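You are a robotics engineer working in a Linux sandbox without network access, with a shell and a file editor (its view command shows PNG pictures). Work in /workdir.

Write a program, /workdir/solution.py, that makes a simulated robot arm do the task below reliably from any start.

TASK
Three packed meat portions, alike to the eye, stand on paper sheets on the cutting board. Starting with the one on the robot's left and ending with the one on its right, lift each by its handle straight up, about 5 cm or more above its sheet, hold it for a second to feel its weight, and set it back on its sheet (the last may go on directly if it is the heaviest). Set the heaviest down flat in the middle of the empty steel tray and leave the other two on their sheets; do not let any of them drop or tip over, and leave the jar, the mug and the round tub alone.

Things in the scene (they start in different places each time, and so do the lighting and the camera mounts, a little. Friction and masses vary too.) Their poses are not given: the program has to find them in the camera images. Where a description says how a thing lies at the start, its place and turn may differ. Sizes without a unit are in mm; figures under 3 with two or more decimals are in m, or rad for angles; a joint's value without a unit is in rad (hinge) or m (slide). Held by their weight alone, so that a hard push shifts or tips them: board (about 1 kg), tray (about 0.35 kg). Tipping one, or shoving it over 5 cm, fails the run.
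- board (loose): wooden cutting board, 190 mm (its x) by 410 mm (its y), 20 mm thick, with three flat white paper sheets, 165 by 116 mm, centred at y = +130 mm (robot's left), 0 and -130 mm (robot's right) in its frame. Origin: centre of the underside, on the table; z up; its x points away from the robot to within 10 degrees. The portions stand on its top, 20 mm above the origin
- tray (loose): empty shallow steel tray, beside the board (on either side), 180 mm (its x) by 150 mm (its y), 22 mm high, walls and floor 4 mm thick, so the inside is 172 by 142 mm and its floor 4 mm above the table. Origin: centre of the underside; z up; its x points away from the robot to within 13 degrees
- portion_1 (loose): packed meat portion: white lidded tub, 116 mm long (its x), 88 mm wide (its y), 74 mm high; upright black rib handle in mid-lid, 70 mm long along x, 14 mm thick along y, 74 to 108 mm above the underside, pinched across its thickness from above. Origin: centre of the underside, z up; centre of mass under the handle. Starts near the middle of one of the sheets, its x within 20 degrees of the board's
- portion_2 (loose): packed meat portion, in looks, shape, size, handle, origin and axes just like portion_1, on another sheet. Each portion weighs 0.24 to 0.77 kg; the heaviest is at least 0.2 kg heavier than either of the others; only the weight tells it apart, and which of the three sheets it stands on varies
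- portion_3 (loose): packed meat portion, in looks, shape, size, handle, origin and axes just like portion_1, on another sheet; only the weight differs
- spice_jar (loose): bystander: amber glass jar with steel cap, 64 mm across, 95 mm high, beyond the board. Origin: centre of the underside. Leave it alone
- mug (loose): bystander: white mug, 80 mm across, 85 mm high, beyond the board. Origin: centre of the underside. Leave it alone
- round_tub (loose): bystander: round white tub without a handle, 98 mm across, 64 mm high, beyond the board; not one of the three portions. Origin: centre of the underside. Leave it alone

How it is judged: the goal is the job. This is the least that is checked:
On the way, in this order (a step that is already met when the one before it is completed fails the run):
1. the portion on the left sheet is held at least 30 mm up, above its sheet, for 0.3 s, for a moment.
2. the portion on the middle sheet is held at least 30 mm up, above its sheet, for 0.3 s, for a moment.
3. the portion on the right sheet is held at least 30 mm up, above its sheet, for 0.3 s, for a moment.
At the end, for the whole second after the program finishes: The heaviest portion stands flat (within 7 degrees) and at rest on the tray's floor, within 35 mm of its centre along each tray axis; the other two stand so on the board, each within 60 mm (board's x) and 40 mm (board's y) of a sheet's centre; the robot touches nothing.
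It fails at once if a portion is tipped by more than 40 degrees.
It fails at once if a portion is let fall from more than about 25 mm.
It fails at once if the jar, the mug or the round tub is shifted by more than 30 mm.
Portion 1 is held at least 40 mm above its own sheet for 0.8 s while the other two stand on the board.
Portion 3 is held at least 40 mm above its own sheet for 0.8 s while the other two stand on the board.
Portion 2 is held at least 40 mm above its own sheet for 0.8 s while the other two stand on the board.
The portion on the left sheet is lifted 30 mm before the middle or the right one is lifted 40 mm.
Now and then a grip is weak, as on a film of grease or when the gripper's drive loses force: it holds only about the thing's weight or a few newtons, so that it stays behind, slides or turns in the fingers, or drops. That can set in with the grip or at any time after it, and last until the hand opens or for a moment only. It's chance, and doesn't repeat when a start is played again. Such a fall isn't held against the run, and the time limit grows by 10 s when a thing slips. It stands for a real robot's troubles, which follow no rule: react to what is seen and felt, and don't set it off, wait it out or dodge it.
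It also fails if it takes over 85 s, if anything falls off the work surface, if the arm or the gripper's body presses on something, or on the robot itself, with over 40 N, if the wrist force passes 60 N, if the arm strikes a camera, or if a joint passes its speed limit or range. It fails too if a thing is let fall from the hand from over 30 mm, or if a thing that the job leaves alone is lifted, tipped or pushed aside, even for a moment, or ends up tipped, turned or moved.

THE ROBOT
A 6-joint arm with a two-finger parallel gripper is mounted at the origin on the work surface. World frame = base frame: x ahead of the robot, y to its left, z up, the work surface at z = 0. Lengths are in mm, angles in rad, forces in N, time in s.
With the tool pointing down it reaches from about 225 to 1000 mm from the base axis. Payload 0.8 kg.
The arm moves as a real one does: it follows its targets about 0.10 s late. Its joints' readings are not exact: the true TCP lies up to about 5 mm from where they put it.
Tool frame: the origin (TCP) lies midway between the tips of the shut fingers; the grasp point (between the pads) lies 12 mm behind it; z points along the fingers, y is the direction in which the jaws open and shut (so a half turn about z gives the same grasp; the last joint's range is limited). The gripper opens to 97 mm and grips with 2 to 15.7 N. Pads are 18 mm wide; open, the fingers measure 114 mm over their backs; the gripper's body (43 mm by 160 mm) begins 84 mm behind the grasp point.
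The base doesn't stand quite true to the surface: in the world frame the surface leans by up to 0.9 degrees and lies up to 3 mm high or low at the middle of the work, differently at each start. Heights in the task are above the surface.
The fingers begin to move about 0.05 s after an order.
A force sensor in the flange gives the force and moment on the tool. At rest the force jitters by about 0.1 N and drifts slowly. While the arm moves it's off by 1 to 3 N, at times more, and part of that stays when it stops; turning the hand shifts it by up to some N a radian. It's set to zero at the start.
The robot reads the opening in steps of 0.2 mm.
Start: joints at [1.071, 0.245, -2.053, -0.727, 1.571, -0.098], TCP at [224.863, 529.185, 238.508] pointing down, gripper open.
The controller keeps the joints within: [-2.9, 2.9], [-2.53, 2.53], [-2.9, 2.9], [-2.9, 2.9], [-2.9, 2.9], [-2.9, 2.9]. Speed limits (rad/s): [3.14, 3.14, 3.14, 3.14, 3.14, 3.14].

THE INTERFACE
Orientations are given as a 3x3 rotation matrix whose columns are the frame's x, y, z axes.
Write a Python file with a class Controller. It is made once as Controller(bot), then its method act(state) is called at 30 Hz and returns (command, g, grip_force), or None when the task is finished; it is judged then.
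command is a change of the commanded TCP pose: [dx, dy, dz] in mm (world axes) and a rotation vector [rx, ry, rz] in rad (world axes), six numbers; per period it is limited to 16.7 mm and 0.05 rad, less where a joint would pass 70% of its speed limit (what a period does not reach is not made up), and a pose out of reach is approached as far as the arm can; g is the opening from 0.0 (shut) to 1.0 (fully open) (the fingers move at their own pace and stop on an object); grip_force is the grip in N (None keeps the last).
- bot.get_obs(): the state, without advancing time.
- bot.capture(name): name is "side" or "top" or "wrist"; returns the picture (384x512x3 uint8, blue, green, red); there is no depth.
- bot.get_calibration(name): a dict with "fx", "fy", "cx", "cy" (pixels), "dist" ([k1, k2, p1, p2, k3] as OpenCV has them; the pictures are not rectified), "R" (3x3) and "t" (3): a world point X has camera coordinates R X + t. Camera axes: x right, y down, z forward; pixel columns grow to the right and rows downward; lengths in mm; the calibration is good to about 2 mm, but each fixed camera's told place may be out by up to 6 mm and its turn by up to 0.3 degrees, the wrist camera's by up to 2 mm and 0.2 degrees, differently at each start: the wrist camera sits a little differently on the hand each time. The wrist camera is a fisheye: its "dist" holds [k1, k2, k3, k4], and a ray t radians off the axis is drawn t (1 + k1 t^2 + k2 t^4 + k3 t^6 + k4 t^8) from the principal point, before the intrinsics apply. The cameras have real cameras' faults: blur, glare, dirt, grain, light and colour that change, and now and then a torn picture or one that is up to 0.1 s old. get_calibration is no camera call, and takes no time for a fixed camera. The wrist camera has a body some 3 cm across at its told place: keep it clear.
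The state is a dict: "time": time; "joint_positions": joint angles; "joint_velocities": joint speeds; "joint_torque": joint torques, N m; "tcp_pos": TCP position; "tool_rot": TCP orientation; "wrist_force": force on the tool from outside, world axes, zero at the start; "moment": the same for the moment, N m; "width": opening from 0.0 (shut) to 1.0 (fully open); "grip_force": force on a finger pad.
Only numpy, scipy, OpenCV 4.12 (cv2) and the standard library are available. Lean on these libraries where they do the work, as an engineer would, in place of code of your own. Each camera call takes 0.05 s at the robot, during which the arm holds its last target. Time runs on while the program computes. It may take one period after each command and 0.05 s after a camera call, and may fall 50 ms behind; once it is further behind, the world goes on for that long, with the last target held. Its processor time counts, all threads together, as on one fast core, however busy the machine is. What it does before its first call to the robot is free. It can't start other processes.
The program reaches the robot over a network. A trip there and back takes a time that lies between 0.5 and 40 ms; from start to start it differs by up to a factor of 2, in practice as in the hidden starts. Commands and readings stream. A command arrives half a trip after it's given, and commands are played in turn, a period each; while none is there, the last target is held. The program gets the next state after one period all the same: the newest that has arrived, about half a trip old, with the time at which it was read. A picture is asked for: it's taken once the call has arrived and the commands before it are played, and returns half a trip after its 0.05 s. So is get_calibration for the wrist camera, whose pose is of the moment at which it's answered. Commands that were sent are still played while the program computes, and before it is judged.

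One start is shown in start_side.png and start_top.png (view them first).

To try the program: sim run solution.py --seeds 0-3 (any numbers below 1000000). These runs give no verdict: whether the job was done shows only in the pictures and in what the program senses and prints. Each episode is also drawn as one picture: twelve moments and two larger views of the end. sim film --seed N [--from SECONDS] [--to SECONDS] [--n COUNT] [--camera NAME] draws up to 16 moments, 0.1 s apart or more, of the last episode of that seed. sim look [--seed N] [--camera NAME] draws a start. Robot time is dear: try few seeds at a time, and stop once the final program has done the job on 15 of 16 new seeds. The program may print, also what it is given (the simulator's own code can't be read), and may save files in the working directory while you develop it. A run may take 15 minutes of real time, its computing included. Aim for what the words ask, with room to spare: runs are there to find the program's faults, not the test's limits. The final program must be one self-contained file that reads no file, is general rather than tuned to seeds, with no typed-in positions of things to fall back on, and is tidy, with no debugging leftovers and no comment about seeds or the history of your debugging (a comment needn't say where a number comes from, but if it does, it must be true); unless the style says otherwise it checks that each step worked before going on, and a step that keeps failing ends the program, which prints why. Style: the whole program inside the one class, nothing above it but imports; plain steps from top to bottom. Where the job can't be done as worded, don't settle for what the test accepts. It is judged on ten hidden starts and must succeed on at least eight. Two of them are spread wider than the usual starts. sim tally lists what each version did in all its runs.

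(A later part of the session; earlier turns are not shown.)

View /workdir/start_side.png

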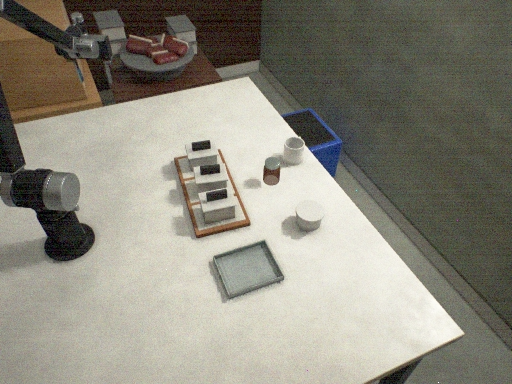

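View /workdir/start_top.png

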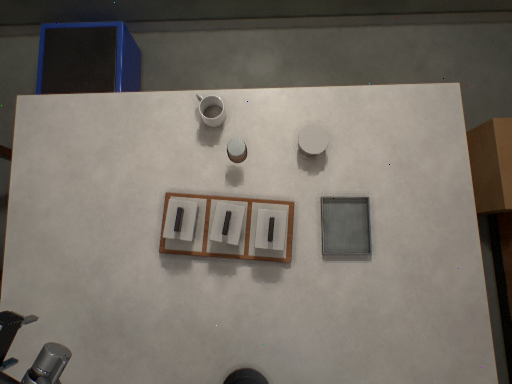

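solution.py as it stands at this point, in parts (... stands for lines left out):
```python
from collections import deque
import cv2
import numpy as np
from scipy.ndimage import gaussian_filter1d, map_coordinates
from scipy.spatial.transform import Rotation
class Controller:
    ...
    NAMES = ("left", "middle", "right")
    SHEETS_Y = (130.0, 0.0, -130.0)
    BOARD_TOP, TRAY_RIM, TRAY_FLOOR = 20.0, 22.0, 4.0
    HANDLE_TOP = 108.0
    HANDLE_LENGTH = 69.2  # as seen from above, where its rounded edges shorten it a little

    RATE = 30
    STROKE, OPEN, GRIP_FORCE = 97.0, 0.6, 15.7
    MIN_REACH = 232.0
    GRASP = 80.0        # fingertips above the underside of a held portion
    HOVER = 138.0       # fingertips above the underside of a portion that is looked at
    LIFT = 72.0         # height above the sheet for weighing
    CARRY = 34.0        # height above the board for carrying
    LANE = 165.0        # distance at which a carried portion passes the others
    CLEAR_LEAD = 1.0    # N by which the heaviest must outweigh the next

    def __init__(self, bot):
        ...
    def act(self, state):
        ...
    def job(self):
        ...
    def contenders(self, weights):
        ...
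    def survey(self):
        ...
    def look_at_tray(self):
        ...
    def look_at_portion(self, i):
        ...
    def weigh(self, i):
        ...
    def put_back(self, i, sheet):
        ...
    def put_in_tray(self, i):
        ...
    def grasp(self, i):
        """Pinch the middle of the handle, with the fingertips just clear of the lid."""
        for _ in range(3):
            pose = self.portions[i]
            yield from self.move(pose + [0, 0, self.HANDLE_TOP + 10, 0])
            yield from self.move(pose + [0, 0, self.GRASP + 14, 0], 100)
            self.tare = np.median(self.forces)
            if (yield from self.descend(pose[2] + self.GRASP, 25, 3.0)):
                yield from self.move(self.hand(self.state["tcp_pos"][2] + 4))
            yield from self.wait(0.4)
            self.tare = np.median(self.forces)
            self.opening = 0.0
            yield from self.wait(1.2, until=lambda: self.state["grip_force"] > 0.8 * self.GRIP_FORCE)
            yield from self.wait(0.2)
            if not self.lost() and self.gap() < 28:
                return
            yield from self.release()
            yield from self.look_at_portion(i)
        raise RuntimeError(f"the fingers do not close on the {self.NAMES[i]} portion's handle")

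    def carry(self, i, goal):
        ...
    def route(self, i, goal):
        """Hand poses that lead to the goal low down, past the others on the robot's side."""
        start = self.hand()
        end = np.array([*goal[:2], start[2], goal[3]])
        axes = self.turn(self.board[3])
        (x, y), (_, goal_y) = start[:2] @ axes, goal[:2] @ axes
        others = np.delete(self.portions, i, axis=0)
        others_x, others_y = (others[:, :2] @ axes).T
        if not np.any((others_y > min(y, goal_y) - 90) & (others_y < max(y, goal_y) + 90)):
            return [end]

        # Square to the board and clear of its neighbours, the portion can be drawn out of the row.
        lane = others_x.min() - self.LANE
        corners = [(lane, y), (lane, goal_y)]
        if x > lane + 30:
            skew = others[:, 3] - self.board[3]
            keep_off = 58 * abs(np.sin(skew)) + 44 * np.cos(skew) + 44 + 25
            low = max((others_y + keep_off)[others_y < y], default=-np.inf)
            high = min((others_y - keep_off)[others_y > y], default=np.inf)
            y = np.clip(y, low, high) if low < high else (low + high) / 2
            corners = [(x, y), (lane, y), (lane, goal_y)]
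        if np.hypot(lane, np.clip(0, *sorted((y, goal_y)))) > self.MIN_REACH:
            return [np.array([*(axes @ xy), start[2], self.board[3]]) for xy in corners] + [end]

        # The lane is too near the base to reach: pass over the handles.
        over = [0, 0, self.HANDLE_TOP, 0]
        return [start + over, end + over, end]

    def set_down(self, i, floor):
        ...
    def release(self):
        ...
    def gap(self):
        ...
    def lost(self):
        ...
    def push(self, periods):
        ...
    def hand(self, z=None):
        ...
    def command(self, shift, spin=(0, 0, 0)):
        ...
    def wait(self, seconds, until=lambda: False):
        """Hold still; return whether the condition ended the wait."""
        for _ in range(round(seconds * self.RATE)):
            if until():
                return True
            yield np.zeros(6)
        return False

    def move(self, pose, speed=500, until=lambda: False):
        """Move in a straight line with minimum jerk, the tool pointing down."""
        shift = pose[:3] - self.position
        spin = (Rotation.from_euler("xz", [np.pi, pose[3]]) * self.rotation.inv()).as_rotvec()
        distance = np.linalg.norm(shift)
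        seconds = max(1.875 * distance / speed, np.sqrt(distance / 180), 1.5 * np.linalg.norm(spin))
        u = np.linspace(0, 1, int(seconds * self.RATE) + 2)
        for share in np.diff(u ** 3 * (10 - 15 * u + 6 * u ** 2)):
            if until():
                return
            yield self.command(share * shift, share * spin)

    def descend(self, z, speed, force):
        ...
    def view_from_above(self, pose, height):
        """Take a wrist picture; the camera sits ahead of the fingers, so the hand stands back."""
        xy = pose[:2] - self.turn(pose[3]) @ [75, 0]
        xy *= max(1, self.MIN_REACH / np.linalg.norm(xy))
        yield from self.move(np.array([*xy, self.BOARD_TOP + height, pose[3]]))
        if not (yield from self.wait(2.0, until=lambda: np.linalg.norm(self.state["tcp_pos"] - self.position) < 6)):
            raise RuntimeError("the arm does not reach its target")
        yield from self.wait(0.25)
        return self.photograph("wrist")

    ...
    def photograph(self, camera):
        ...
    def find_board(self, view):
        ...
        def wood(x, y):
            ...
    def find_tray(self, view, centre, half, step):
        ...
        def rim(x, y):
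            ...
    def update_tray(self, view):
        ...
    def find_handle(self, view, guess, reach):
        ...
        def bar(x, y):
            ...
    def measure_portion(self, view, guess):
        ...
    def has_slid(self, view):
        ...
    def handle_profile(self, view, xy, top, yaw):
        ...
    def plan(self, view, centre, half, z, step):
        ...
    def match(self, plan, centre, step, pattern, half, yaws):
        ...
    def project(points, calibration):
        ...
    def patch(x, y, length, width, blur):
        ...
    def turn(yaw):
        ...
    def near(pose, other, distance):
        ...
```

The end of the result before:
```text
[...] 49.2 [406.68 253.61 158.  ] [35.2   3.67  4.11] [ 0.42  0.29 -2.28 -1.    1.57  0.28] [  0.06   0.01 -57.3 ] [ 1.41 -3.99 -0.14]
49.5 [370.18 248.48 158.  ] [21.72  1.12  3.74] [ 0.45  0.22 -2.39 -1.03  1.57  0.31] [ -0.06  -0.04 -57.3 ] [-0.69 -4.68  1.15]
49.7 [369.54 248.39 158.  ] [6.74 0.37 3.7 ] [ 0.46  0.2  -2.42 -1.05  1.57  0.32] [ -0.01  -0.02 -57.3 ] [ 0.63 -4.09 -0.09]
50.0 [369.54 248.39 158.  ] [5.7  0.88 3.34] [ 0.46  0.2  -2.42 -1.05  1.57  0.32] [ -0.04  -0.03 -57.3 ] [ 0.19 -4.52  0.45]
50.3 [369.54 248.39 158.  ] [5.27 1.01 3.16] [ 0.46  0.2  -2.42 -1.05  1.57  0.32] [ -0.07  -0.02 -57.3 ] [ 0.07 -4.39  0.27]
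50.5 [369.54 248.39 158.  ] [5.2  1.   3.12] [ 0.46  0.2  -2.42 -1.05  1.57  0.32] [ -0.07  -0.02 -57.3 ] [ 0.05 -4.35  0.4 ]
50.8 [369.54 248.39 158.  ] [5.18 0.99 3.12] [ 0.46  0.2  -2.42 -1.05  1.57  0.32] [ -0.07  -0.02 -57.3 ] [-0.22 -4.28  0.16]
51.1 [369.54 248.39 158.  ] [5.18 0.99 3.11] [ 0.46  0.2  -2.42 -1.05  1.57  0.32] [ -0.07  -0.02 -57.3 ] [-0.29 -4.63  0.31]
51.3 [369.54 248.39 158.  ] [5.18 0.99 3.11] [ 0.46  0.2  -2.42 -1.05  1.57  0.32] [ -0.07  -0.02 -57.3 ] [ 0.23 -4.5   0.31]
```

```bash
cd /workdir; python3 - <<'E'
s=open('solution.py').read()
s=s.replace("""    MIN_REACH = 232.0
""","""    LOOK_REACH = 240.0  # least distance from the base axis when looking
    LANE_REACH = 265.0  # the same when carrying: lower down, the elbow meets its limit sooner
""")
s=s.replace("goal_y)))) > self.MIN_REACH","goal_y)))) > self.LANE_REACH").replace("self.MIN_REACH","self.LOOK_REACH")
a=s.index("        if not (yield from self.wait(2.0, until=lambda: np.linalg"); b=s.index('        return self.photograph("wrist")')
s=s[:a]+"        yield from self.settle()\n"+s[b:]
s=s.replace("            yield from self.wait(0.4)\n","            yield from self.settle()\n")
s=s.replace('''    def move(self''','''    def settle(self):
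        """Let the arm come to rest; if a limit held it back a little, go on from where it is."""
        yield from self.wait(0.33)
        if not (yield from self.wait(0.8, until=lambda: self.shortfall() < 4)):
            if self.shortfall() > 30:
                raise RuntimeError("the arm does not reach its target")
            self.position = np.array(self.state["tcp_pos"], float)

    def shortfall(self):
        return np.linalg.norm(self.state["tcp_pos"] - self.position)

    def move(self''')
open('solution.py','w').write(s)
E
cat solution.py devtail.py > dev.py; sim run dev.py --seeds 7 | cut -c1-170; sim run dev.py --seeds 21 | cut -c1-170; sed -n 1,290p solution.py
```

```text
seed 7: ran (44.07 s, 0.34 s of it while the program computed)
  peaks (forces smoothed over 0.04 s; joint_speed as a share of its limit): {'wrist_N': 13.09, 'joint_speed': 0.36}
  printed:
    tray [441.81 252.83] 0.76 tray [ 412.19 -382.33] 0.24 top 0.90 top 0.90 top 0.93 tray [443.81 258.83] 0.89 4.2 seen [430.11  12.06  20.26  -0.13] [ 2.77  4.1   0.26 -
    The left portion weighs 3.5 N
    14.0 seen [430.75  11.28  20.8   -0.13] [ 0.64 -0.79  0.53  0.  ] 0.87
    15.4 seen [ 419.78 -114.27   20.     -0.15] [3.05 2.42 0.   0.  ] 0.85
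    The middle portion weighs 2.9 N
    25.3 seen [ 420.38 -115.51   19.2    -0.15] [ 0.6  -1.25 -0.8   0.  ] 0.85
    26.8 seen [ 417.52 -242.31   17.57    0.1 ] [ 3.72  1.31 -2.43  0.  ] 0.89
    The right portion weighs 7.1 N
    slid False [174. 174. 170. 166. 145.  50.  50.  50.  50.  49.  50.  50.  50.  52.  53.  52.  53.  54.  56.  59.]
    42.5 seen [444.79 259.13   7.84   0.14] [0.97 0.3  4.56 0.  ] 0.93
    Done: the right portion is in the tray
    data/r_53871.pkl err [0.97 0.3  4.56 0.  ]
seed 7 drawn, picture: /workdir/pics/film_21_7.png
1 run
seed 21: ran (53.02 s, 0.4 s of it while the program computed)
  peaks (forces smoothed over 0.04 s; joint_speed as a share of its limit): {'wrist_N': 11.96, 'joint_speed': 0.45}
  printed:
    tray [465.6  758.25] 0.29 tray [436.4  -95.25] 0.75 top 0.75 top 0.81 top 0.91 tray [ 434.4  -101.25] 0.85 5.7 seen [458.18 380.15  21.06  -0.13] [-4.43  0.89  1.06  
    The left portion weighs 3.4 N
    15.6 seen [458.95 379.85  21.59  -0.11] [ 0.76 -0.3   0.53  0.02] 0.90
    16.9 seen [434.59 262.3   22.89  -0.2 ] [-5.13 -3.93  2.89 -0.  ] 0.85
    The middle portion weighs 7.2 N
    26.7 seen [435.75 261.89  22.89  -0.18] [ 1.16 -0.41  0.    0.02] 0.85
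    28.1 seen [419.62 135.18  24.16   0.04] [-3.74 -3.96  4.16  0.03] 0.90
    The right portion weighs 2.7 N
    38.0 seen [420.2  134.    23.64   0.04] [ 0.57 -1.18 -0.52  0.  ] 0.90
    39.5 seen [436.02 261.52  23.68  -0.17] [ 0.27 -0.37  0.78  0.02] 0.84
    slid False [146. 148. 150. 156. 152.  44.  46.  47.  48.  48.  49.  49.  47.  48.  50.  53.  54.  57.  58.  61.]
    51.4 seen [ 435.39 -103.15    8.69   -0.14] [ 0.99 -1.9   1.98 -0.  ] 0.80
    Done: the middle portion is in the tray
    data/r_50150.pkl err [ 0.99 -1.9   1.98 -0.  ]
seed 21 drawn, picture: /workdir/pics/film_22_21.png
1 run
from collections import deque

import cv2
import numpy as np
from scipy.ndimage import gaussian_filter1d, map_coordinates
from scipy.spatial.transform import Rotation


class Controller:
    """Weighs three portions from left to right and sets the heaviest in the tray.

    A pose is [x, y, z, yaw] in mm and rad; a portion's pose is that of its underside.
    The steps are generators that yield one arm command per control period.
    """

    NAMES = ("left", "middle", "right")
    SHEETS_Y = (130.0, 0.0, -130.0)
    BOARD_TOP, TRAY_RIM, TRAY_FLOOR = 20.0, 22.0, 4.0
    HANDLE_TOP = 108.0
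    HANDLE_LENGTH = 69.2  # as seen from above, where its rounded edges shorten it a little

    RATE = 30
    STROKE, OPEN, GRIP_FORCE = 97.0, 0.6, 15.7
    LOOK_REACH = 240.0  # least distance from the base axis when looking
    LANE_REACH = 265.0  # the same when carrying: lower down, the elbow meets its limit sooner
    GRASP = 80.0        # fingertips above the underside of a held portion
    HOVER = 138.0       # fingertips above the underside of a portion that is looked at
    LIFT = 72.0         # height above the sheet for weighing
    CARRY = 34.0        # height above the board for carrying
    LANE = 165.0        # distance at which a carried portion passes the others
    CLEAR_LEAD = 1.0    # N by which the heaviest must outweigh the next

    def __init__(self, bot):
        cv2.setNumThreads(1)
        self.bot = bot
        self.state = bot.get_obs()
        self.position = np.array(self.state["tcp_pos"], float)
        self.rotation = Rotation.from_matrix(self.state["tool_rot"])
        self.opening = self.OPEN
        self.forces = deque(maxlen=self.RATE)
        self.tare = 0.0
        self.board = self.tray = self.portions = None
        self.steps = self.job()

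    def act(self, state):
        self.state = state
        self.forces.append(state["wrist_force"][2])
        try:
            return next(self.steps), self.opening, self.GRIP_FORCE
        except StopIteration:
            return None
        except RuntimeError as reason:
            print(f"Giving up: {reason}")
            return None

    # The job

    def job(self):
        yield from self.survey()
        yield from self.look_at_tray()

        sheets, weights = [], []
        for i in range(3):
            yield from self.look_at_portion(i)
            sheets.append(self.portions[i].copy())
            weights.append((yield from self.weigh(i)))
            if i < 2 or self.contenders(weights) != [i]:
                yield from self.put_back(i, sheets[i])

        if len(self.contenders(weights)) > 1:
            for i in self.contenders(weights):
                yield from self.look_at_portion(i)
                weights[i] = yield from self.weigh(i)
                yield from self.put_back(i, sheets[i])
        if len(self.contenders(weights)) > 1:
            raise RuntimeError("no portion is clearly the heaviest")

        heaviest = int(np.argmax(weights))
        self.board[2] = np.mean(sheets, axis=0)[2]
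        self.tray[2] = self.board[2] - self.BOARD_TOP + self.TRAY_FLOOR
        yield from self.put_in_tray(heaviest)
        print(f"Done: the {self.NAMES[heaviest]} portion is in the tray")

    def contenders(self, weights):
        return [i for i, weight in enumerate(weights) if weight > max(weights) - self.CLEAR_LEAD]

    def survey(self):
        """Find the board's top, the tray's floor and the portions with the top camera."""
        for _ in range(4):
            yield from self.wait(0.1)
            view = self.photograph("top")
            centre, yaw, score = self.find_board(view)
            left = self.turn(yaw)[:, 1]
            trays = [self.find_tray(view, centre + y * left, (280, 240), 2.5) for y in (380, -380)]
            tray_centre, tray_yaw, tray_score = max(trays, key=lambda found: found[2])
            handles = [self.find_handle(view, [*(centre + y * left), self.BOARD_TOP, yaw], 45)
                       for y in self.SHEETS_Y]
            if min(score, tray_score, *(found[2] for found in handles)) > 0.5:
                self.board = np.array([*centre, self.BOARD_TOP, yaw])
                self.tray = np.array([*tray_centre, self.TRAY_FLOOR, tray_yaw])
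                self.portions = [np.array([*xy, self.BOARD_TOP, angle]) for xy, angle, _ in handles]
                return
        raise RuntimeError("the top camera does not show the board, the tray and three handles")

    def look_at_tray(self):
        """Measure the tray's pose with the wrist camera."""
        for height in (165, 200, 240):
            view = yield from self.view_from_above(self.tray, height)
            if self.update_tray(view):
                return
        raise RuntimeError("the wrist camera does not show the tray")

    def look_at_portion(self, i):
        """Measure a portion's pose with the wrist camera right above it; return the view."""
        others = np.delete(self.portions, i, axis=0)
        for extra in (0, 0, 25, 50, 25):
            guess = self.portions[i]
            view = yield from self.view_from_above(guess, self.HOVER + extra)
            pose = self.measure_portion(view, guess)
            if pose is not None and np.linalg.norm((others - pose)[:, :2], axis=1).min() > 50:
                self.portions[i] = pose
                if self.near(pose, guess, 20):
                    return view
        raise RuntimeError(f"the wrist camera does not show the {self.NAMES[i]} portion's handle")

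    def weigh(self, i):
        """Lift a portion straight up, hold it still and return its weight; it stays in the hand."""
        for _ in range(5):
            yield from self.grasp(i)
            yield from self.move(self.hand() + [0, 0, self.LIFT, 0], 105, until=self.lost)
            yield from self.wait(1.4, until=self.lost)
            weight = -self.push(self.RATE)
            if not self.lost() and weight > 1.0:
                print(f"The {self.NAMES[i]} portion weighs {weight:.1f} N")
                return weight
            yield from self.set_down(i, self.portions[i][2])
            yield from self.look_at_portion(i)
        raise RuntimeError(f"the {self.NAMES[i]} portion does not stay in the hand")

    def put_back(self, i, sheet):
        """Set the held portion on its sheet and see that it stands there."""
        for attempt in range(4):
            if attempt:
                yield from self.grasp(i)
            if not self.near(self.hand(), sheet, 5):
                yield from self.carry(i, sheet)
            yield from self.set_down(i, sheet[2])
            yield from self.look_at_portion(i)
            if self.near(self.portions[i], sheet, 12):
                return
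        raise RuntimeError(f"the {self.NAMES[i]} portion does not end up on its sheet")

    def put_in_tray(self, i):
        """Take a portion to the middle of the tray and see that it stands there."""
        if self.opening == self.OPEN:
            yield from self.look_at_portion(i)
        for _ in range(5):
            if self.opening == self.OPEN:
                yield from self.grasp(i)
            yield from self.carry(i, self.tray)
            yield from self.set_down(i, self.tray[2])
            view = yield from self.look_at_portion(i)
            if self.near(self.portions[i], self.tray, 15):
                return
            if np.linalg.norm((self.portions[i] - self.tray)[:2]) < 150:
                self.update_tray(view)  # a falling portion may have shifted it
        raise RuntimeError("the heaviest portion does not end up in the middle of the tray")

    # Handling a portion

    def grasp(self, i):
        """Pinch the middle of the handle, with the fingertips just clear of the lid."""
        for _ in range(3):
            pose = self.portions[i]
            yield from self.move(pose + [0, 0, self.HANDLE_TOP + 10, 0])
            yield from self.move(pose + [0, 0, self.GRASP + 14, 0], 100)
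            self.tare = np.median(self.forces)
            if (yield from self.descend(pose[2] + self.GRASP, 25, 3.0)):
                yield from self.move(self.hand(self.state["tcp_pos"][2] + 4))
            yield from self.settle()
            self.tare = np.median(self.forces)
            self.opening = 0.0
            yield from self.wait(1.2, until=lambda: self.state["grip_force"] > 0.8 * self.GRIP_FORCE)
            yield from self.wait(0.2)
            if not self.lost() and self.gap() < 28:
                return
            yield from self.release()
            yield from self.look_at_portion(i)
        raise RuntimeError(f"the fingers do not close on the {self.NAMES[i]} portion's handle")

    def carry(self, i, goal):
        """Bring the held portion above the goal, stopping at once if it is lost."""
        height = self.board[2] + self.CARRY + self.GRASP
        yield from self.move(self.hand(height), 90, until=self.lost)
        yield from self.wait(0.2, until=self.lost)
        if not self.lost() and self.has_slid(self.photograph("wrist")):
            print(f"The {self.NAMES[i]} portion slid in the fingers and is gripped anew")
            yield from self.set_down(i, self.portions[i][2])
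            yield from self.look_at_portion(i)
            yield from self.grasp(i)
            yield from self.move(self.hand(height), 90, until=self.lost)
        for pose in self.route(i, goal):
            yield from self.move(pose, 260, until=self.lost)

    def route(self, i, goal):
        """Hand poses that lead to the goal low down, past the others on the robot's side."""
        start = self.hand()
        end = np.array([*goal[:2], start[2], goal[3]])
        axes = self.turn(self.board[3])
        (x, y), (_, goal_y) = start[:2] @ axes, goal[:2] @ axes
        others = np.delete(self.portions, i, axis=0)
        others_x, others_y = (others[:, :2] @ axes).T
        if not np.any((others_y > min(y, goal_y) - 90) & (others_y < max(y, goal_y) + 90)):
            return [end]

        # Square to the board and clear of its neighbours, the portion can be drawn out of the row.
        lane = others_x.min() - self.LANE
        corners = [(lane, y), (lane, goal_y)]
        if x > lane + 30:
            skew = others[:, 3] - self.board[3]
            keep_off = 58 * abs(np.sin(skew)) + 44 * np.cos(skew) + 44 + 25
            low = max((others_y + keep_off)[others_y < y], default=-np.inf)
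            high = min((others_y - keep_off)[others_y > y], default=np.inf)
            y = np.clip(y, low, high) if low < high else (low + high) / 2
            corners = [(x, y), (lane, y), (lane, goal_y)]
        if np.hypot(lane, np.clip(0, *sorted((y, goal_y)))) > self.LANE_REACH:
            return [np.array([*(axes @ xy), start[2], self.board[3]]) for xy in corners] + [end]

        # The lane is too near the base to reach: pass over the handles.
        over = [0, 0, self.HANDLE_TOP, 0]
        return [start + over, end + over, end]

    def set_down(self, i, floor):
        """Lower the portion until it is felt to stand, then let go; a lost one is only noted."""
        if not self.lost():
            yield from self.move(self.hand(floor + self.GRASP + 28), 105, until=self.lost)
            standing = ((yield from self.descend(floor + self.GRASP + 5, 30, 2.0))
                        or (yield from self.descend(floor + self.GRASP - 25, 12, 1.0)))
            if standing:
                yield from self.move(self.hand(self.state["tcp_pos"][2]))
            elif not self.lost():
                raise RuntimeError(f"nothing is felt under the {self.NAMES[i]} portion")
        if self.lost():
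            print(f"The {self.NAMES[i]} portion slipped out of the fingers")
        self.portions[i] = self.hand(floor)
        yield from self.release()

    def release(self):
        """Open the fingers and rise clear of the handles."""
        self.opening = self.OPEN
        if not (yield from self.wait(2.0, until=lambda: self.state["width"] > self.OPEN - 0.05)):
            raise RuntimeError("the fingers do not open")
        yield from self.move(self.hand(max(self.position[2], self.BOARD_TOP + self.HOVER)))

    def gap(self):
        return self.state["width"] * self.STROKE

    def lost(self):
        """Whether the fingers have shut further than a handle allows."""
        return self.gap() < 9

    def push(self, periods):
        """Mean upward force on the hand over the last periods."""
        return np.mean(list(self.forces)[-periods:]) - self.tare

    # Moving the arm

    def hand(self, z=None):
        """The commanded pose of the hand, or that pose at another height."""
        x_axis = self.rotation.apply([1, 0, 0])
        height = self.position[2] if z is None else z
        return np.array([*self.position[:2], height, np.arctan2(x_axis[1], x_axis[0])])

    def command(self, shift, spin=(0, 0, 0)):
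        self.position = self.position + shift
        self.rotation = Rotation.from_rotvec(spin) * self.rotation
        return np.r_[shift, spin]

    def wait(self, seconds, until=lambda: False):
        """Hold still; return whether the condition ended the wait."""
        for _ in range(round(seconds * self.RATE)):
            if until():
                return True
            yield np.zeros(6)
        return False

    def settle(self):
        """Let the arm come to rest; if a limit held it back a little, go on from where it is."""
        yield from self.wait(0.33)
        if not (yield from self.wait(0.8, until=lambda: self.shortfall() < 4)):
```

```bash
cd /workdir; sed -i 's/weight = -self.push(self.RATE)/weight = self.tare - np.median(self.forces)/; s/# fingertips above the underside of a portion that is looked at/# fingertips above the board when looking at a portion/' solution.py; sim run solution.py --seeds 200-207 | tee f1.txt
```

```text
seed 200: ran (61.55 s, 0.43 s of it while the program computed)
  peaks (forces smoothed over 0.04 s; joint_speed as a share of its limit): {'wrist_N': 9.25, 'joint_speed': 0.43}
  printed:
    The left portion weighs 4.2 N
    The middle portion slipped out of the fingers
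    The middle portion weighs 7.2 N
    The right portion weighs 3.0 N
    Done: the middle portion is in the tray
seed 201: ran (57.82 s, 0.38 s of it while the program computed)
  peaks (forces smoothed over 0.04 s; joint_speed as a share of its limit): {'wrist_N': 8.89, 'joint_speed': 0.41}
  printed:
    The left portion weighs 7.6 N
    The middle portion weighs 3.7 N
    The right portion weighs 2.8 N
    Done: the left portion is in the tray
seed 202: ran (60.6 s, 0.35 s of it while the program computed)
  peaks (forces smoothed over 0.04 s; joint_speed as a share of its limit): {'wrist_N': 9.98, 'joint_speed': 0.45}
  printed:
    The left portion slipped out of the fingers
    The left portion weighs 3.8 N
    The middle portion weighs 7.4 N
    The right portion weighs 4.2 N
    Done: the middle portion is in the tray
seed 203: ran (42.94 s, 0.39 s of it while the program computed)
  peaks (forces smoothed over 0.04 s; joint_speed as a share of its limit): {'wrist_N': 8.93, 'joint_speed': 0.4}
  printed:
    The left portion weighs 3.5 N
    The middle portion weighs 3.9 N
    The right portion weighs 7.6 N
    Done: the right portion is in the tray
seed 204: ran (57.41 s, 0.53 s of it while the program computed)
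  peaks (forces smoothed over 0.04 s; joint_speed as a share of its limit): {'wrist_N': 10.42, 'joint_speed': 0.47}
  printed:
    The left portion weighs 7.5 N
    The middle portion weighs 4.3 N
    The right portion weighs 3.9 N
    Done: the left portion is in the tray
seed 205: ran (43.7 s, 0.5 s of it while the program computed)
  peaks (forces smoothed over 0.04 s; joint_speed as a share of its limit): {'wrist_N': 11.46, 'joint_speed': 0.48}
  printed:
    The left portion weighs 4.3 N
    The middle portion weighs 3.9 N
    The right portion weighs 7.9 N
    Done: the right portion is in the tray
seed 206: ran (56.03 s, 0.53 s of it while the program computed)
  peaks (forces smoothed over 0.04 s; joint_speed as a share of its limit): {'wrist_N': 9.49, 'joint_speed': 0.4}
  printed:
    The left portion weighs 3.7 N
    The middle portion weighs 7.5 N
    The right portion weighs 3.3 N
    Done: the middle portion is in the tray
seed 207: ran (56.32 s, 0.33 s of it while the program computed)
  peaks (forces smoothed over 0.04 s; joint_speed as a share of its limit): {'wrist_N': 8.64, 'joint_speed': 0.38}
  printed:
    The left portion weighs 3.7 N
    The middle portion weighs 7.7 N
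    The right portion weighs 2.9 N
    Done: the middle portion is in the tray
seed 200 drawn, picture: /workdir/pics/film_30_200.png
seed 201 drawn, picture: /workdir/pics/film_30_201.png
seed 202 drawn, picture: /workdir/pics/film_30_202.png
seed 203 drawn, picture: /workdir/pics/film_30_203.png
seed 204 drawn, picture: /workdir/pics/film_30_204.png
seed 205 drawn, picture: /workdir/pics/film_30_205.png
seed 206 drawn, picture: /workdir/pics/film_30_206.png
seed 207 drawn, picture: /workdir/pics/film_30_207.png
8 run
```

```bash
cd /workdir; sim run solution.py --seeds 208-215 | tee f2.txt | grep -v drawn; python3 - <<'E'
import cv2,re,numpy as np
F=re.findall(r'/workdir/pics/\S+png',open('f1.txt').read()+open('f2.txt').read())
a=[cv2.imread(f)[675:] for f in F]; a=[np.hstack([x[80:300,210:390],x[130:350,680:1120]]) for x in a]
for x,f in zip(a,F): cv2.putText(x,f[-7:-4],(4,16),0,.6,(0,0,255),2)
a+=[a[0]*0]*2
cv2.imwrite('v.png',np.vstack([np.hstack(a[i:i+3]) for i in range(0,18,3)]))
E
sim tally
```

View /workdir/v.png

```text
seed 208: ran (55.56 s, 0.42 s of it while the program computed)
  peaks (forces smoothed over 0.04 s; joint_speed as a share of its limit): {'wrist_N': 7.96, 'joint_speed': 0.39}
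  printed:
    The left portion weighs 3.7 N
    The middle portion weighs 7.1 N
    The right portion weighs 3.7 N
    Done: the middle portion is in the tray
seed 209: ran (45.81 s, 0.5 s of it while the program computed)
  peaks (forces smoothed over 0.04 s; joint_speed as a share of its limit): {'wrist_N': 11.77, 'joint_speed': 0.37}
  printed:
    The left portion weighs 3.5 N
    The middle portion weighs 3.9 N
    The right portion weighs 7.4 N
    Done: the right portion is in the tray
seed 210: ran (51.15 s, 0.46 s of it while the program computed)
  peaks (forces smoothed over 0.04 s; joint_speed as a share of its limit): {'wrist_N': 8.4, 'joint_speed': 0.34}
  printed:
    The left portion weighs 7.5 N
    The middle portion weighs 4.2 N
    The right portion weighs 4.1 N
    Done: the left portion is in the tray
seed 211: ran (57.1 s, 0.51 s of it while the program computed)
  peaks (forces smoothed over 0.04 s; joint_speed as a share of its limit): {'wrist_N': 10.38, 'joint_speed': 0.45}
  printed:
    The left portion weighs 7.8 N
    The middle portion weighs 3.4 N
    The right portion weighs 3.9 N
    Done: the left portion is in the tray
seed 212: ran (50.8 s, 0.42 s of it while the program computed)
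  peaks (forces smoothed over 0.04 s; joint_speed as a share of its limit): {'wrist_N': 9.78, 'joint_speed': 0.3}
  printed:
    The left portion weighs 7.5 N
    The middle portion weighs 3.1 N
    The right portion weighs 3.3 N
    Done: the left portion is in the tray
seed 213: ran (45.89 s, 0.28 s of it while the program computed)
  peaks (forces smoothed over 0.04 s; joint_speed as a share of its limit): {'wrist_N': 12.23, 'joint_speed': 0.36}
  printed:
    The left portion weighs 4.3 N
    The middle portion weighs 4.4 N
    The right portion weighs 7.0 N
    Done: the right portion is in the tray
seed 214: ran (60.62 s, 0.68 s of it while the program computed)
  peaks (forces smoothed over 0.04 s; joint_speed as a share of its limit): {'wrist_N': 12.42, 'joint_speed': 0.47}
  printed:
    The left portion weighs 7.7 N
    The middle portion weighs 3.0 N
    The right portion weighs 3.4 N
    Giving up: the wrist camera does not show the left portion's handle
seed 215: ran (43.62 s, 0.78 s of it while the program computed)
  peaks (forces smoothed over 0.04 s; joint_speed as a share of its limit): {'wrist_N': 11.46, 'joint_speed': 0.46}
  printed:
    The left portion weighs 3.1 N
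    The middle portion weighs 3.1 N
    The right portion weighs 7.6 N
    Done: the right portion is in the tray
8 run
version 1, probe.py: 2 runs, on seeds 0-1; peak wrist force 0 N, highest fall 0 mm, largest shift of a thing to be left alone 0 mm
version 2, probe2.py: 2 runs, on seeds 11-12; peak wrist force 20 N, highest fall 0 mm, largest shift of a thing to be left alone 0 mm
version 3, dev.py: 3 runs, on seeds 11-13; peak wrist force 16 N, highest fall 0 mm, largest shift of a thing to be left alone 0 mm
version 4, dev2.py: 3 runs, on seeds 11-13; peak wrist force 15 N, highest fall 15 mm, largest shift of a thing to be left alone 0 mm
version 5, dev.py: 6 runs, on seeds 100-105; peak wrist force 12 N, highest fall 0 mm, largest shift of a thing to be left alone 0 mm
version 6, dev3.py: 1 runs, on seeds 11; peak wrist force 27 N, highest fall 0 mm, largest shift of a thing to be left alone 0 mm
version 7, dev2.py: 1 runs, on seeds 13; peak wrist force 11 N, highest fall 0 mm, largest shift of a thing to be left alone 0 mm
version 8, dev.py: 1 runs, on seeds 7; peak wrist force 14 N, highest fall 0 mm, largest shift of a thing to be left alone 0 mm
version 9, dev2.py: 1 runs, on seeds 7; peak wrist force 13 N, highest fall 21 mm, largest shift of a thing to be left alone 0 mm
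version 10, dev.py: 2 runs, on seeds 7,21; peak wrist force 13 N, highest fall 0 mm, largest shift of a thing to be left alone 0 mm
version 11, solution.py as it stands: 16 runs, on seeds 200-215; peak wrist force 12 N, highest fall 0 mm, largest shift of a thing to be left alone 0 mm
```

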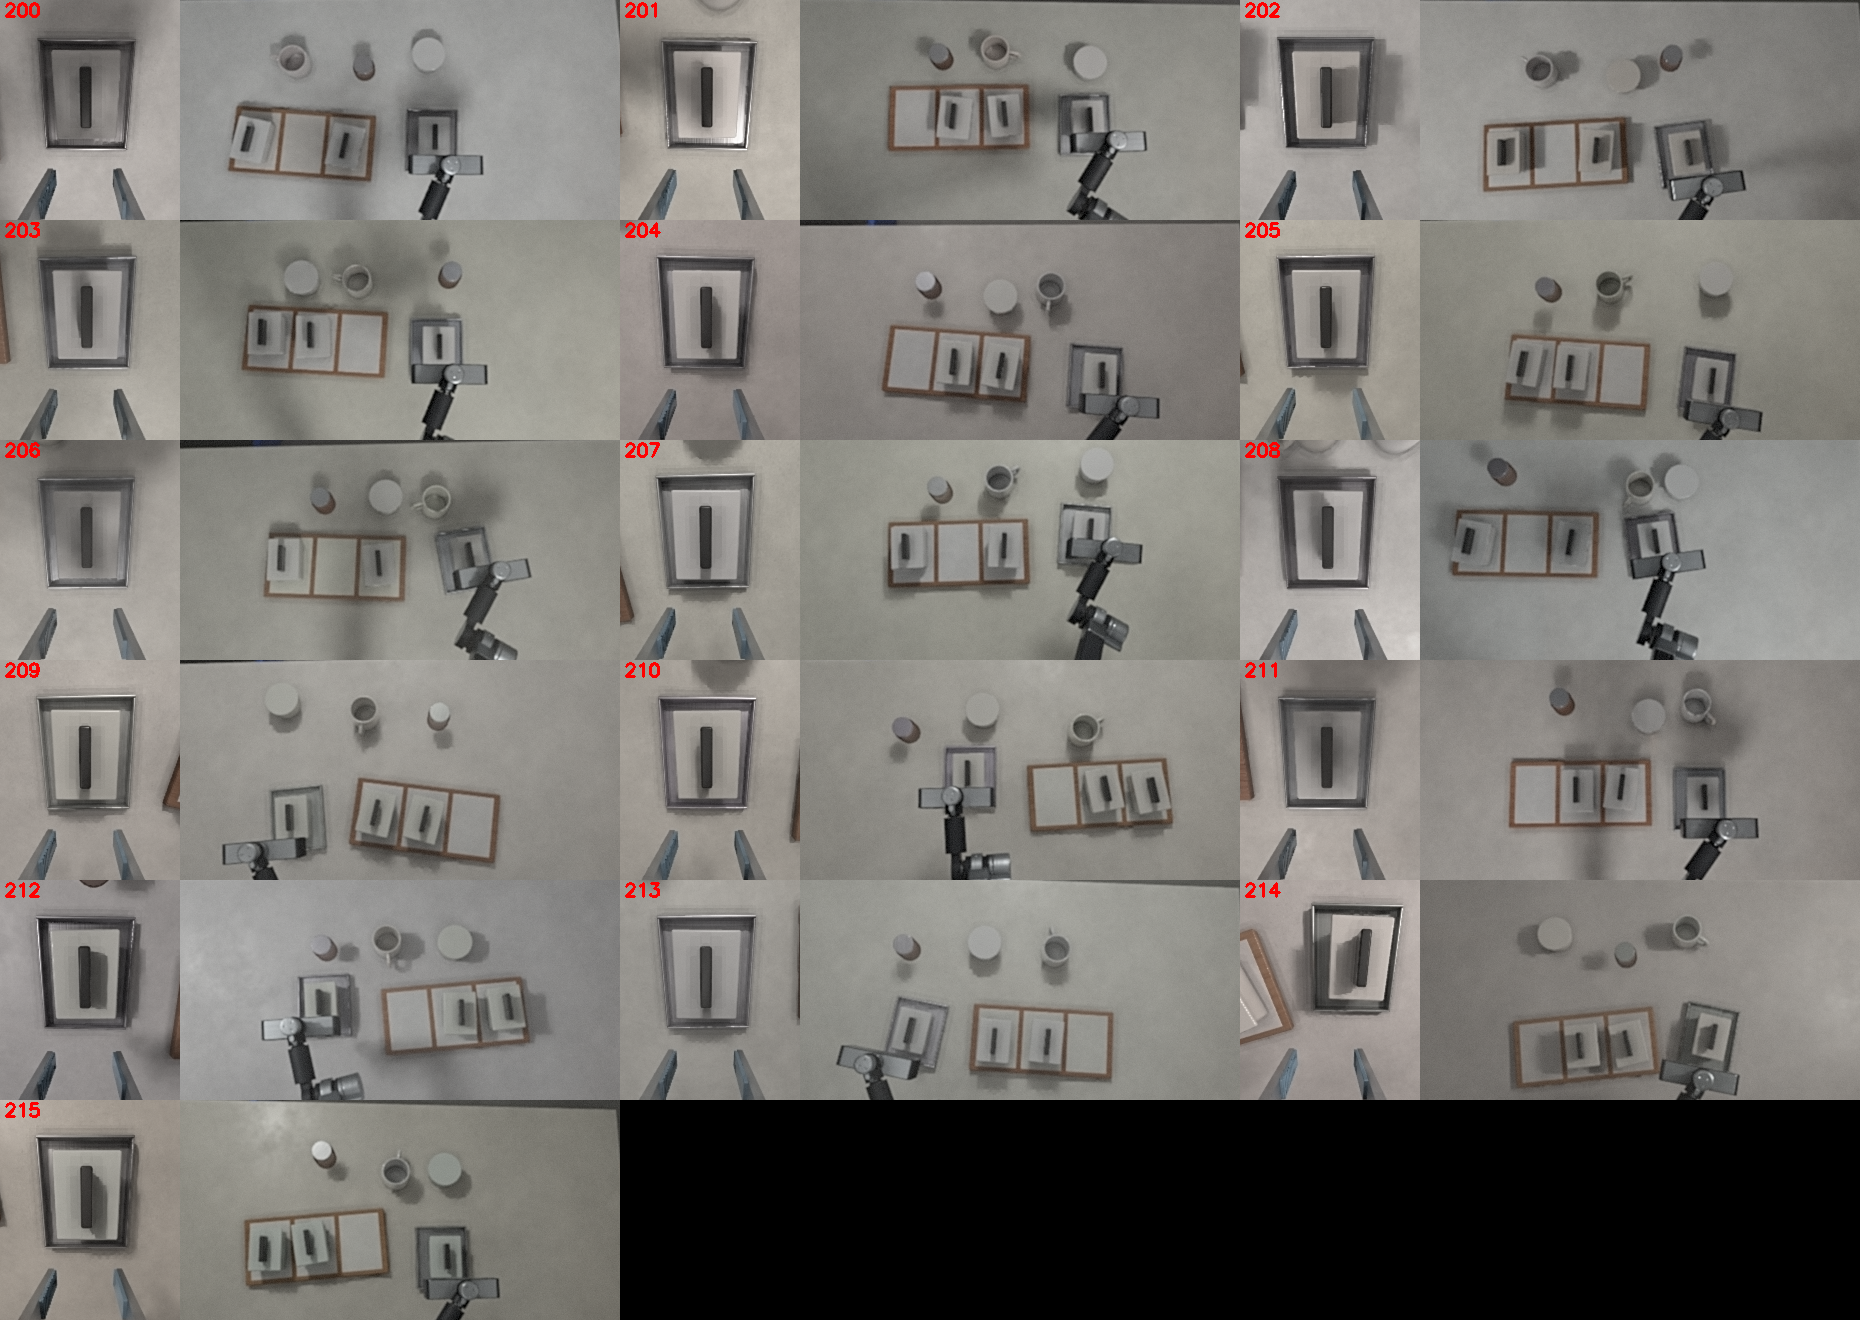

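```bash
cd /workdir; f(){ sim film "$@" | awk '{print $NF}'; }
a=$(f --seed 214 --from 52 --to 60 --n 8 --camera wrist); b=$(f --seed 200 --from 19.5 --to 23.7 --n 8 --camera wrist); c=$(f --seed 202 --from 8.3 --to 12.5 --n 8 --camera wrist)
python3 -c "
import cv2,numpy as np
cv2.imwrite('v.png',np.vstack([cv2.imread(f) for f in '$a $b $c'.split()]))"; grep -nE "seed|open\(|pickle" solution.py; wc -l solution.py
```

View /workdir/v.png

```text
482 solution.py
```

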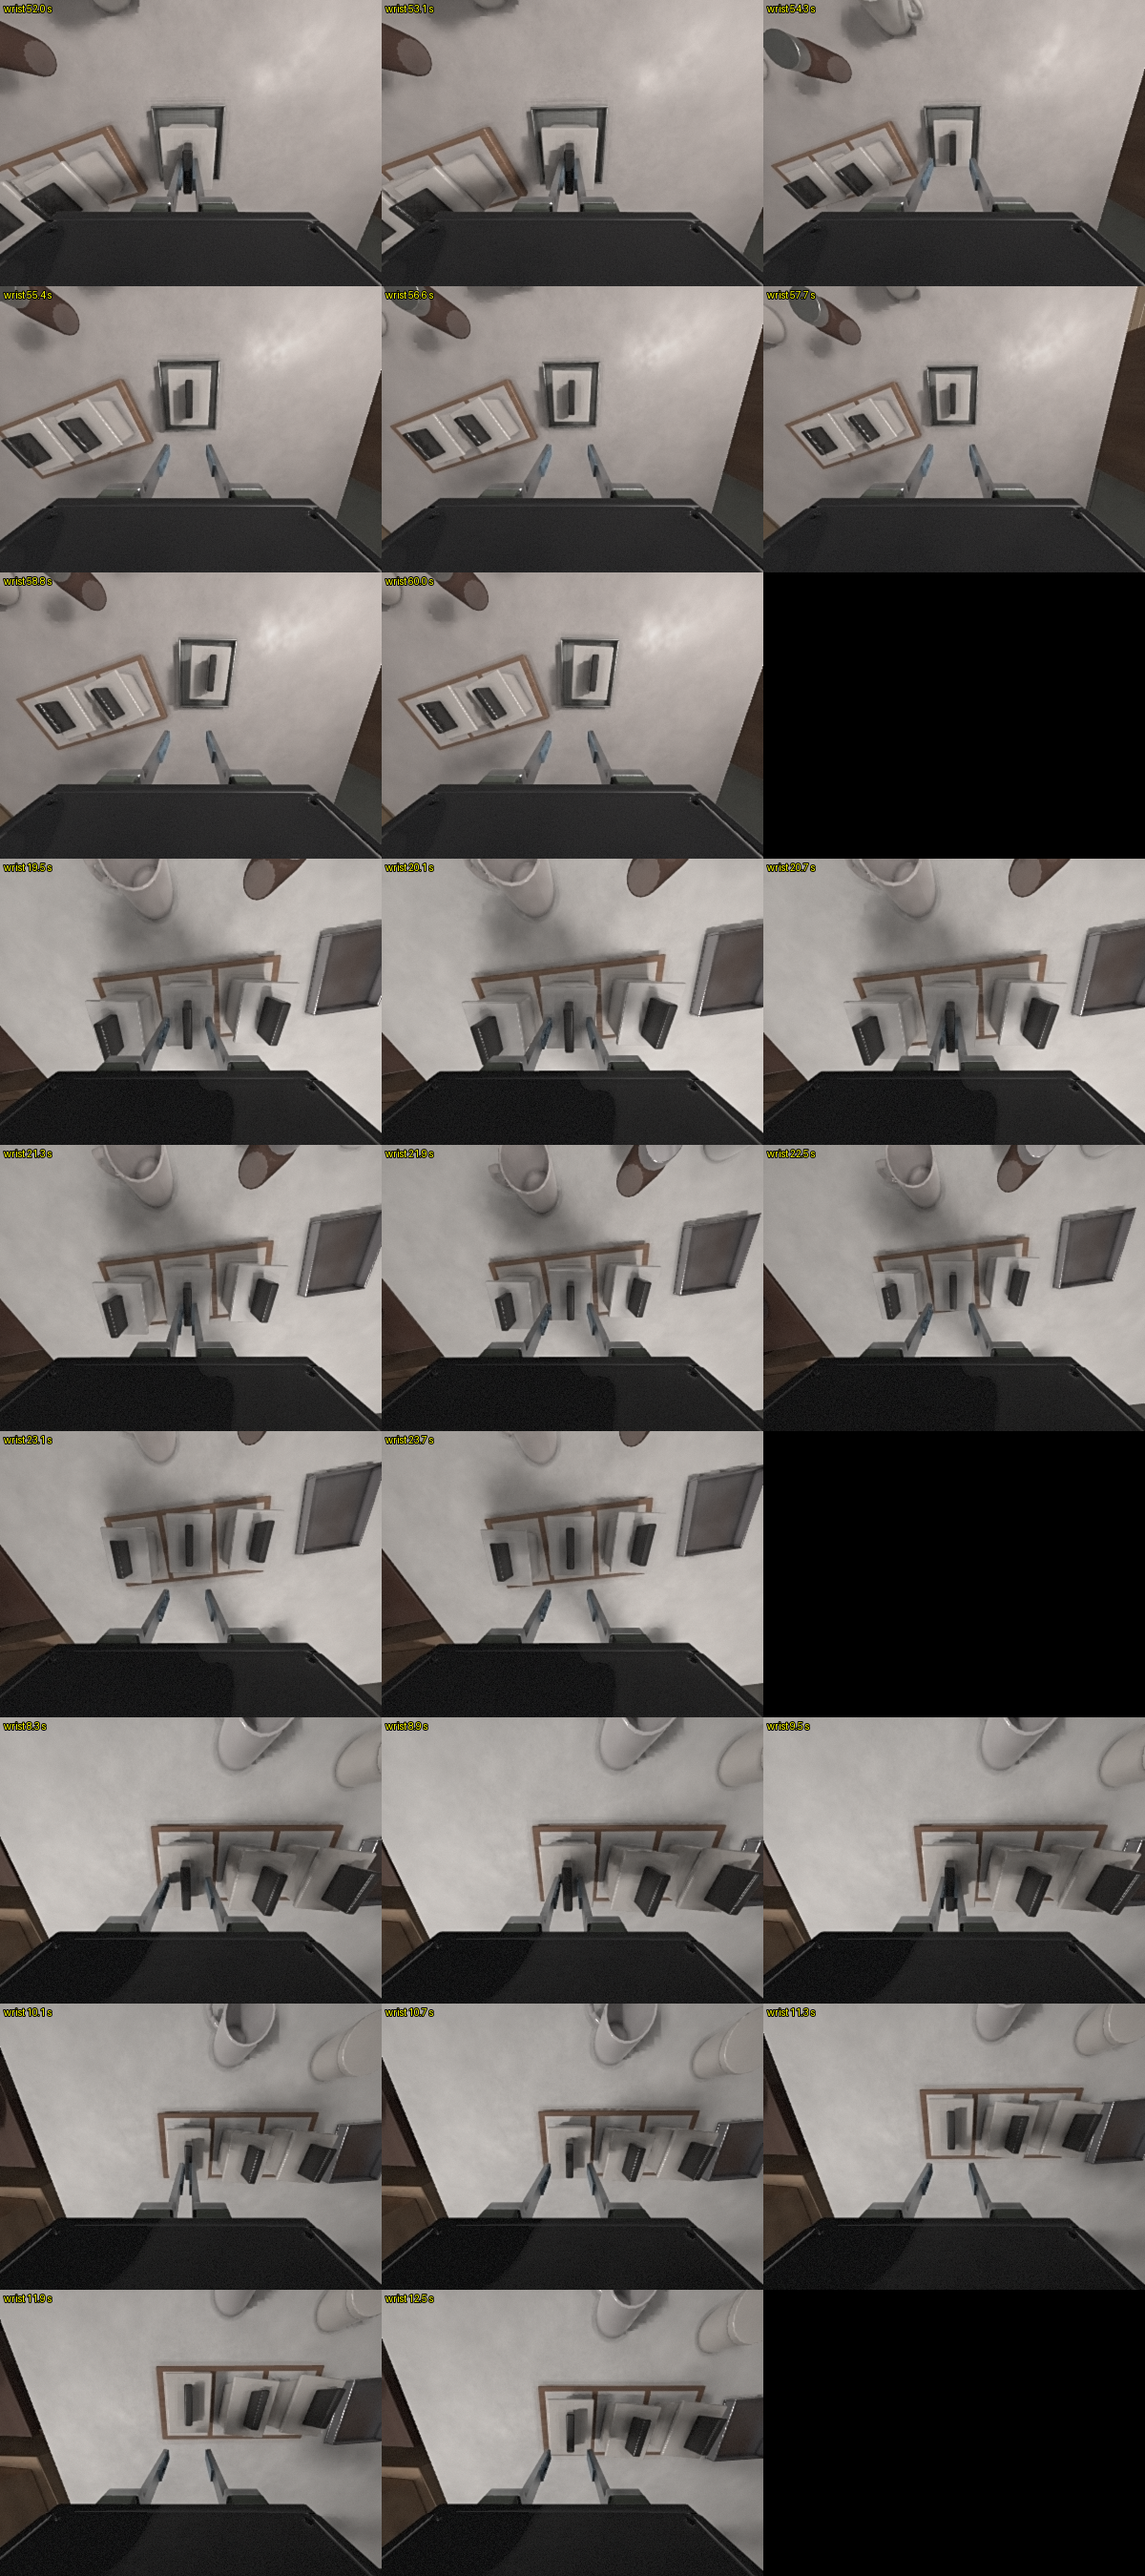

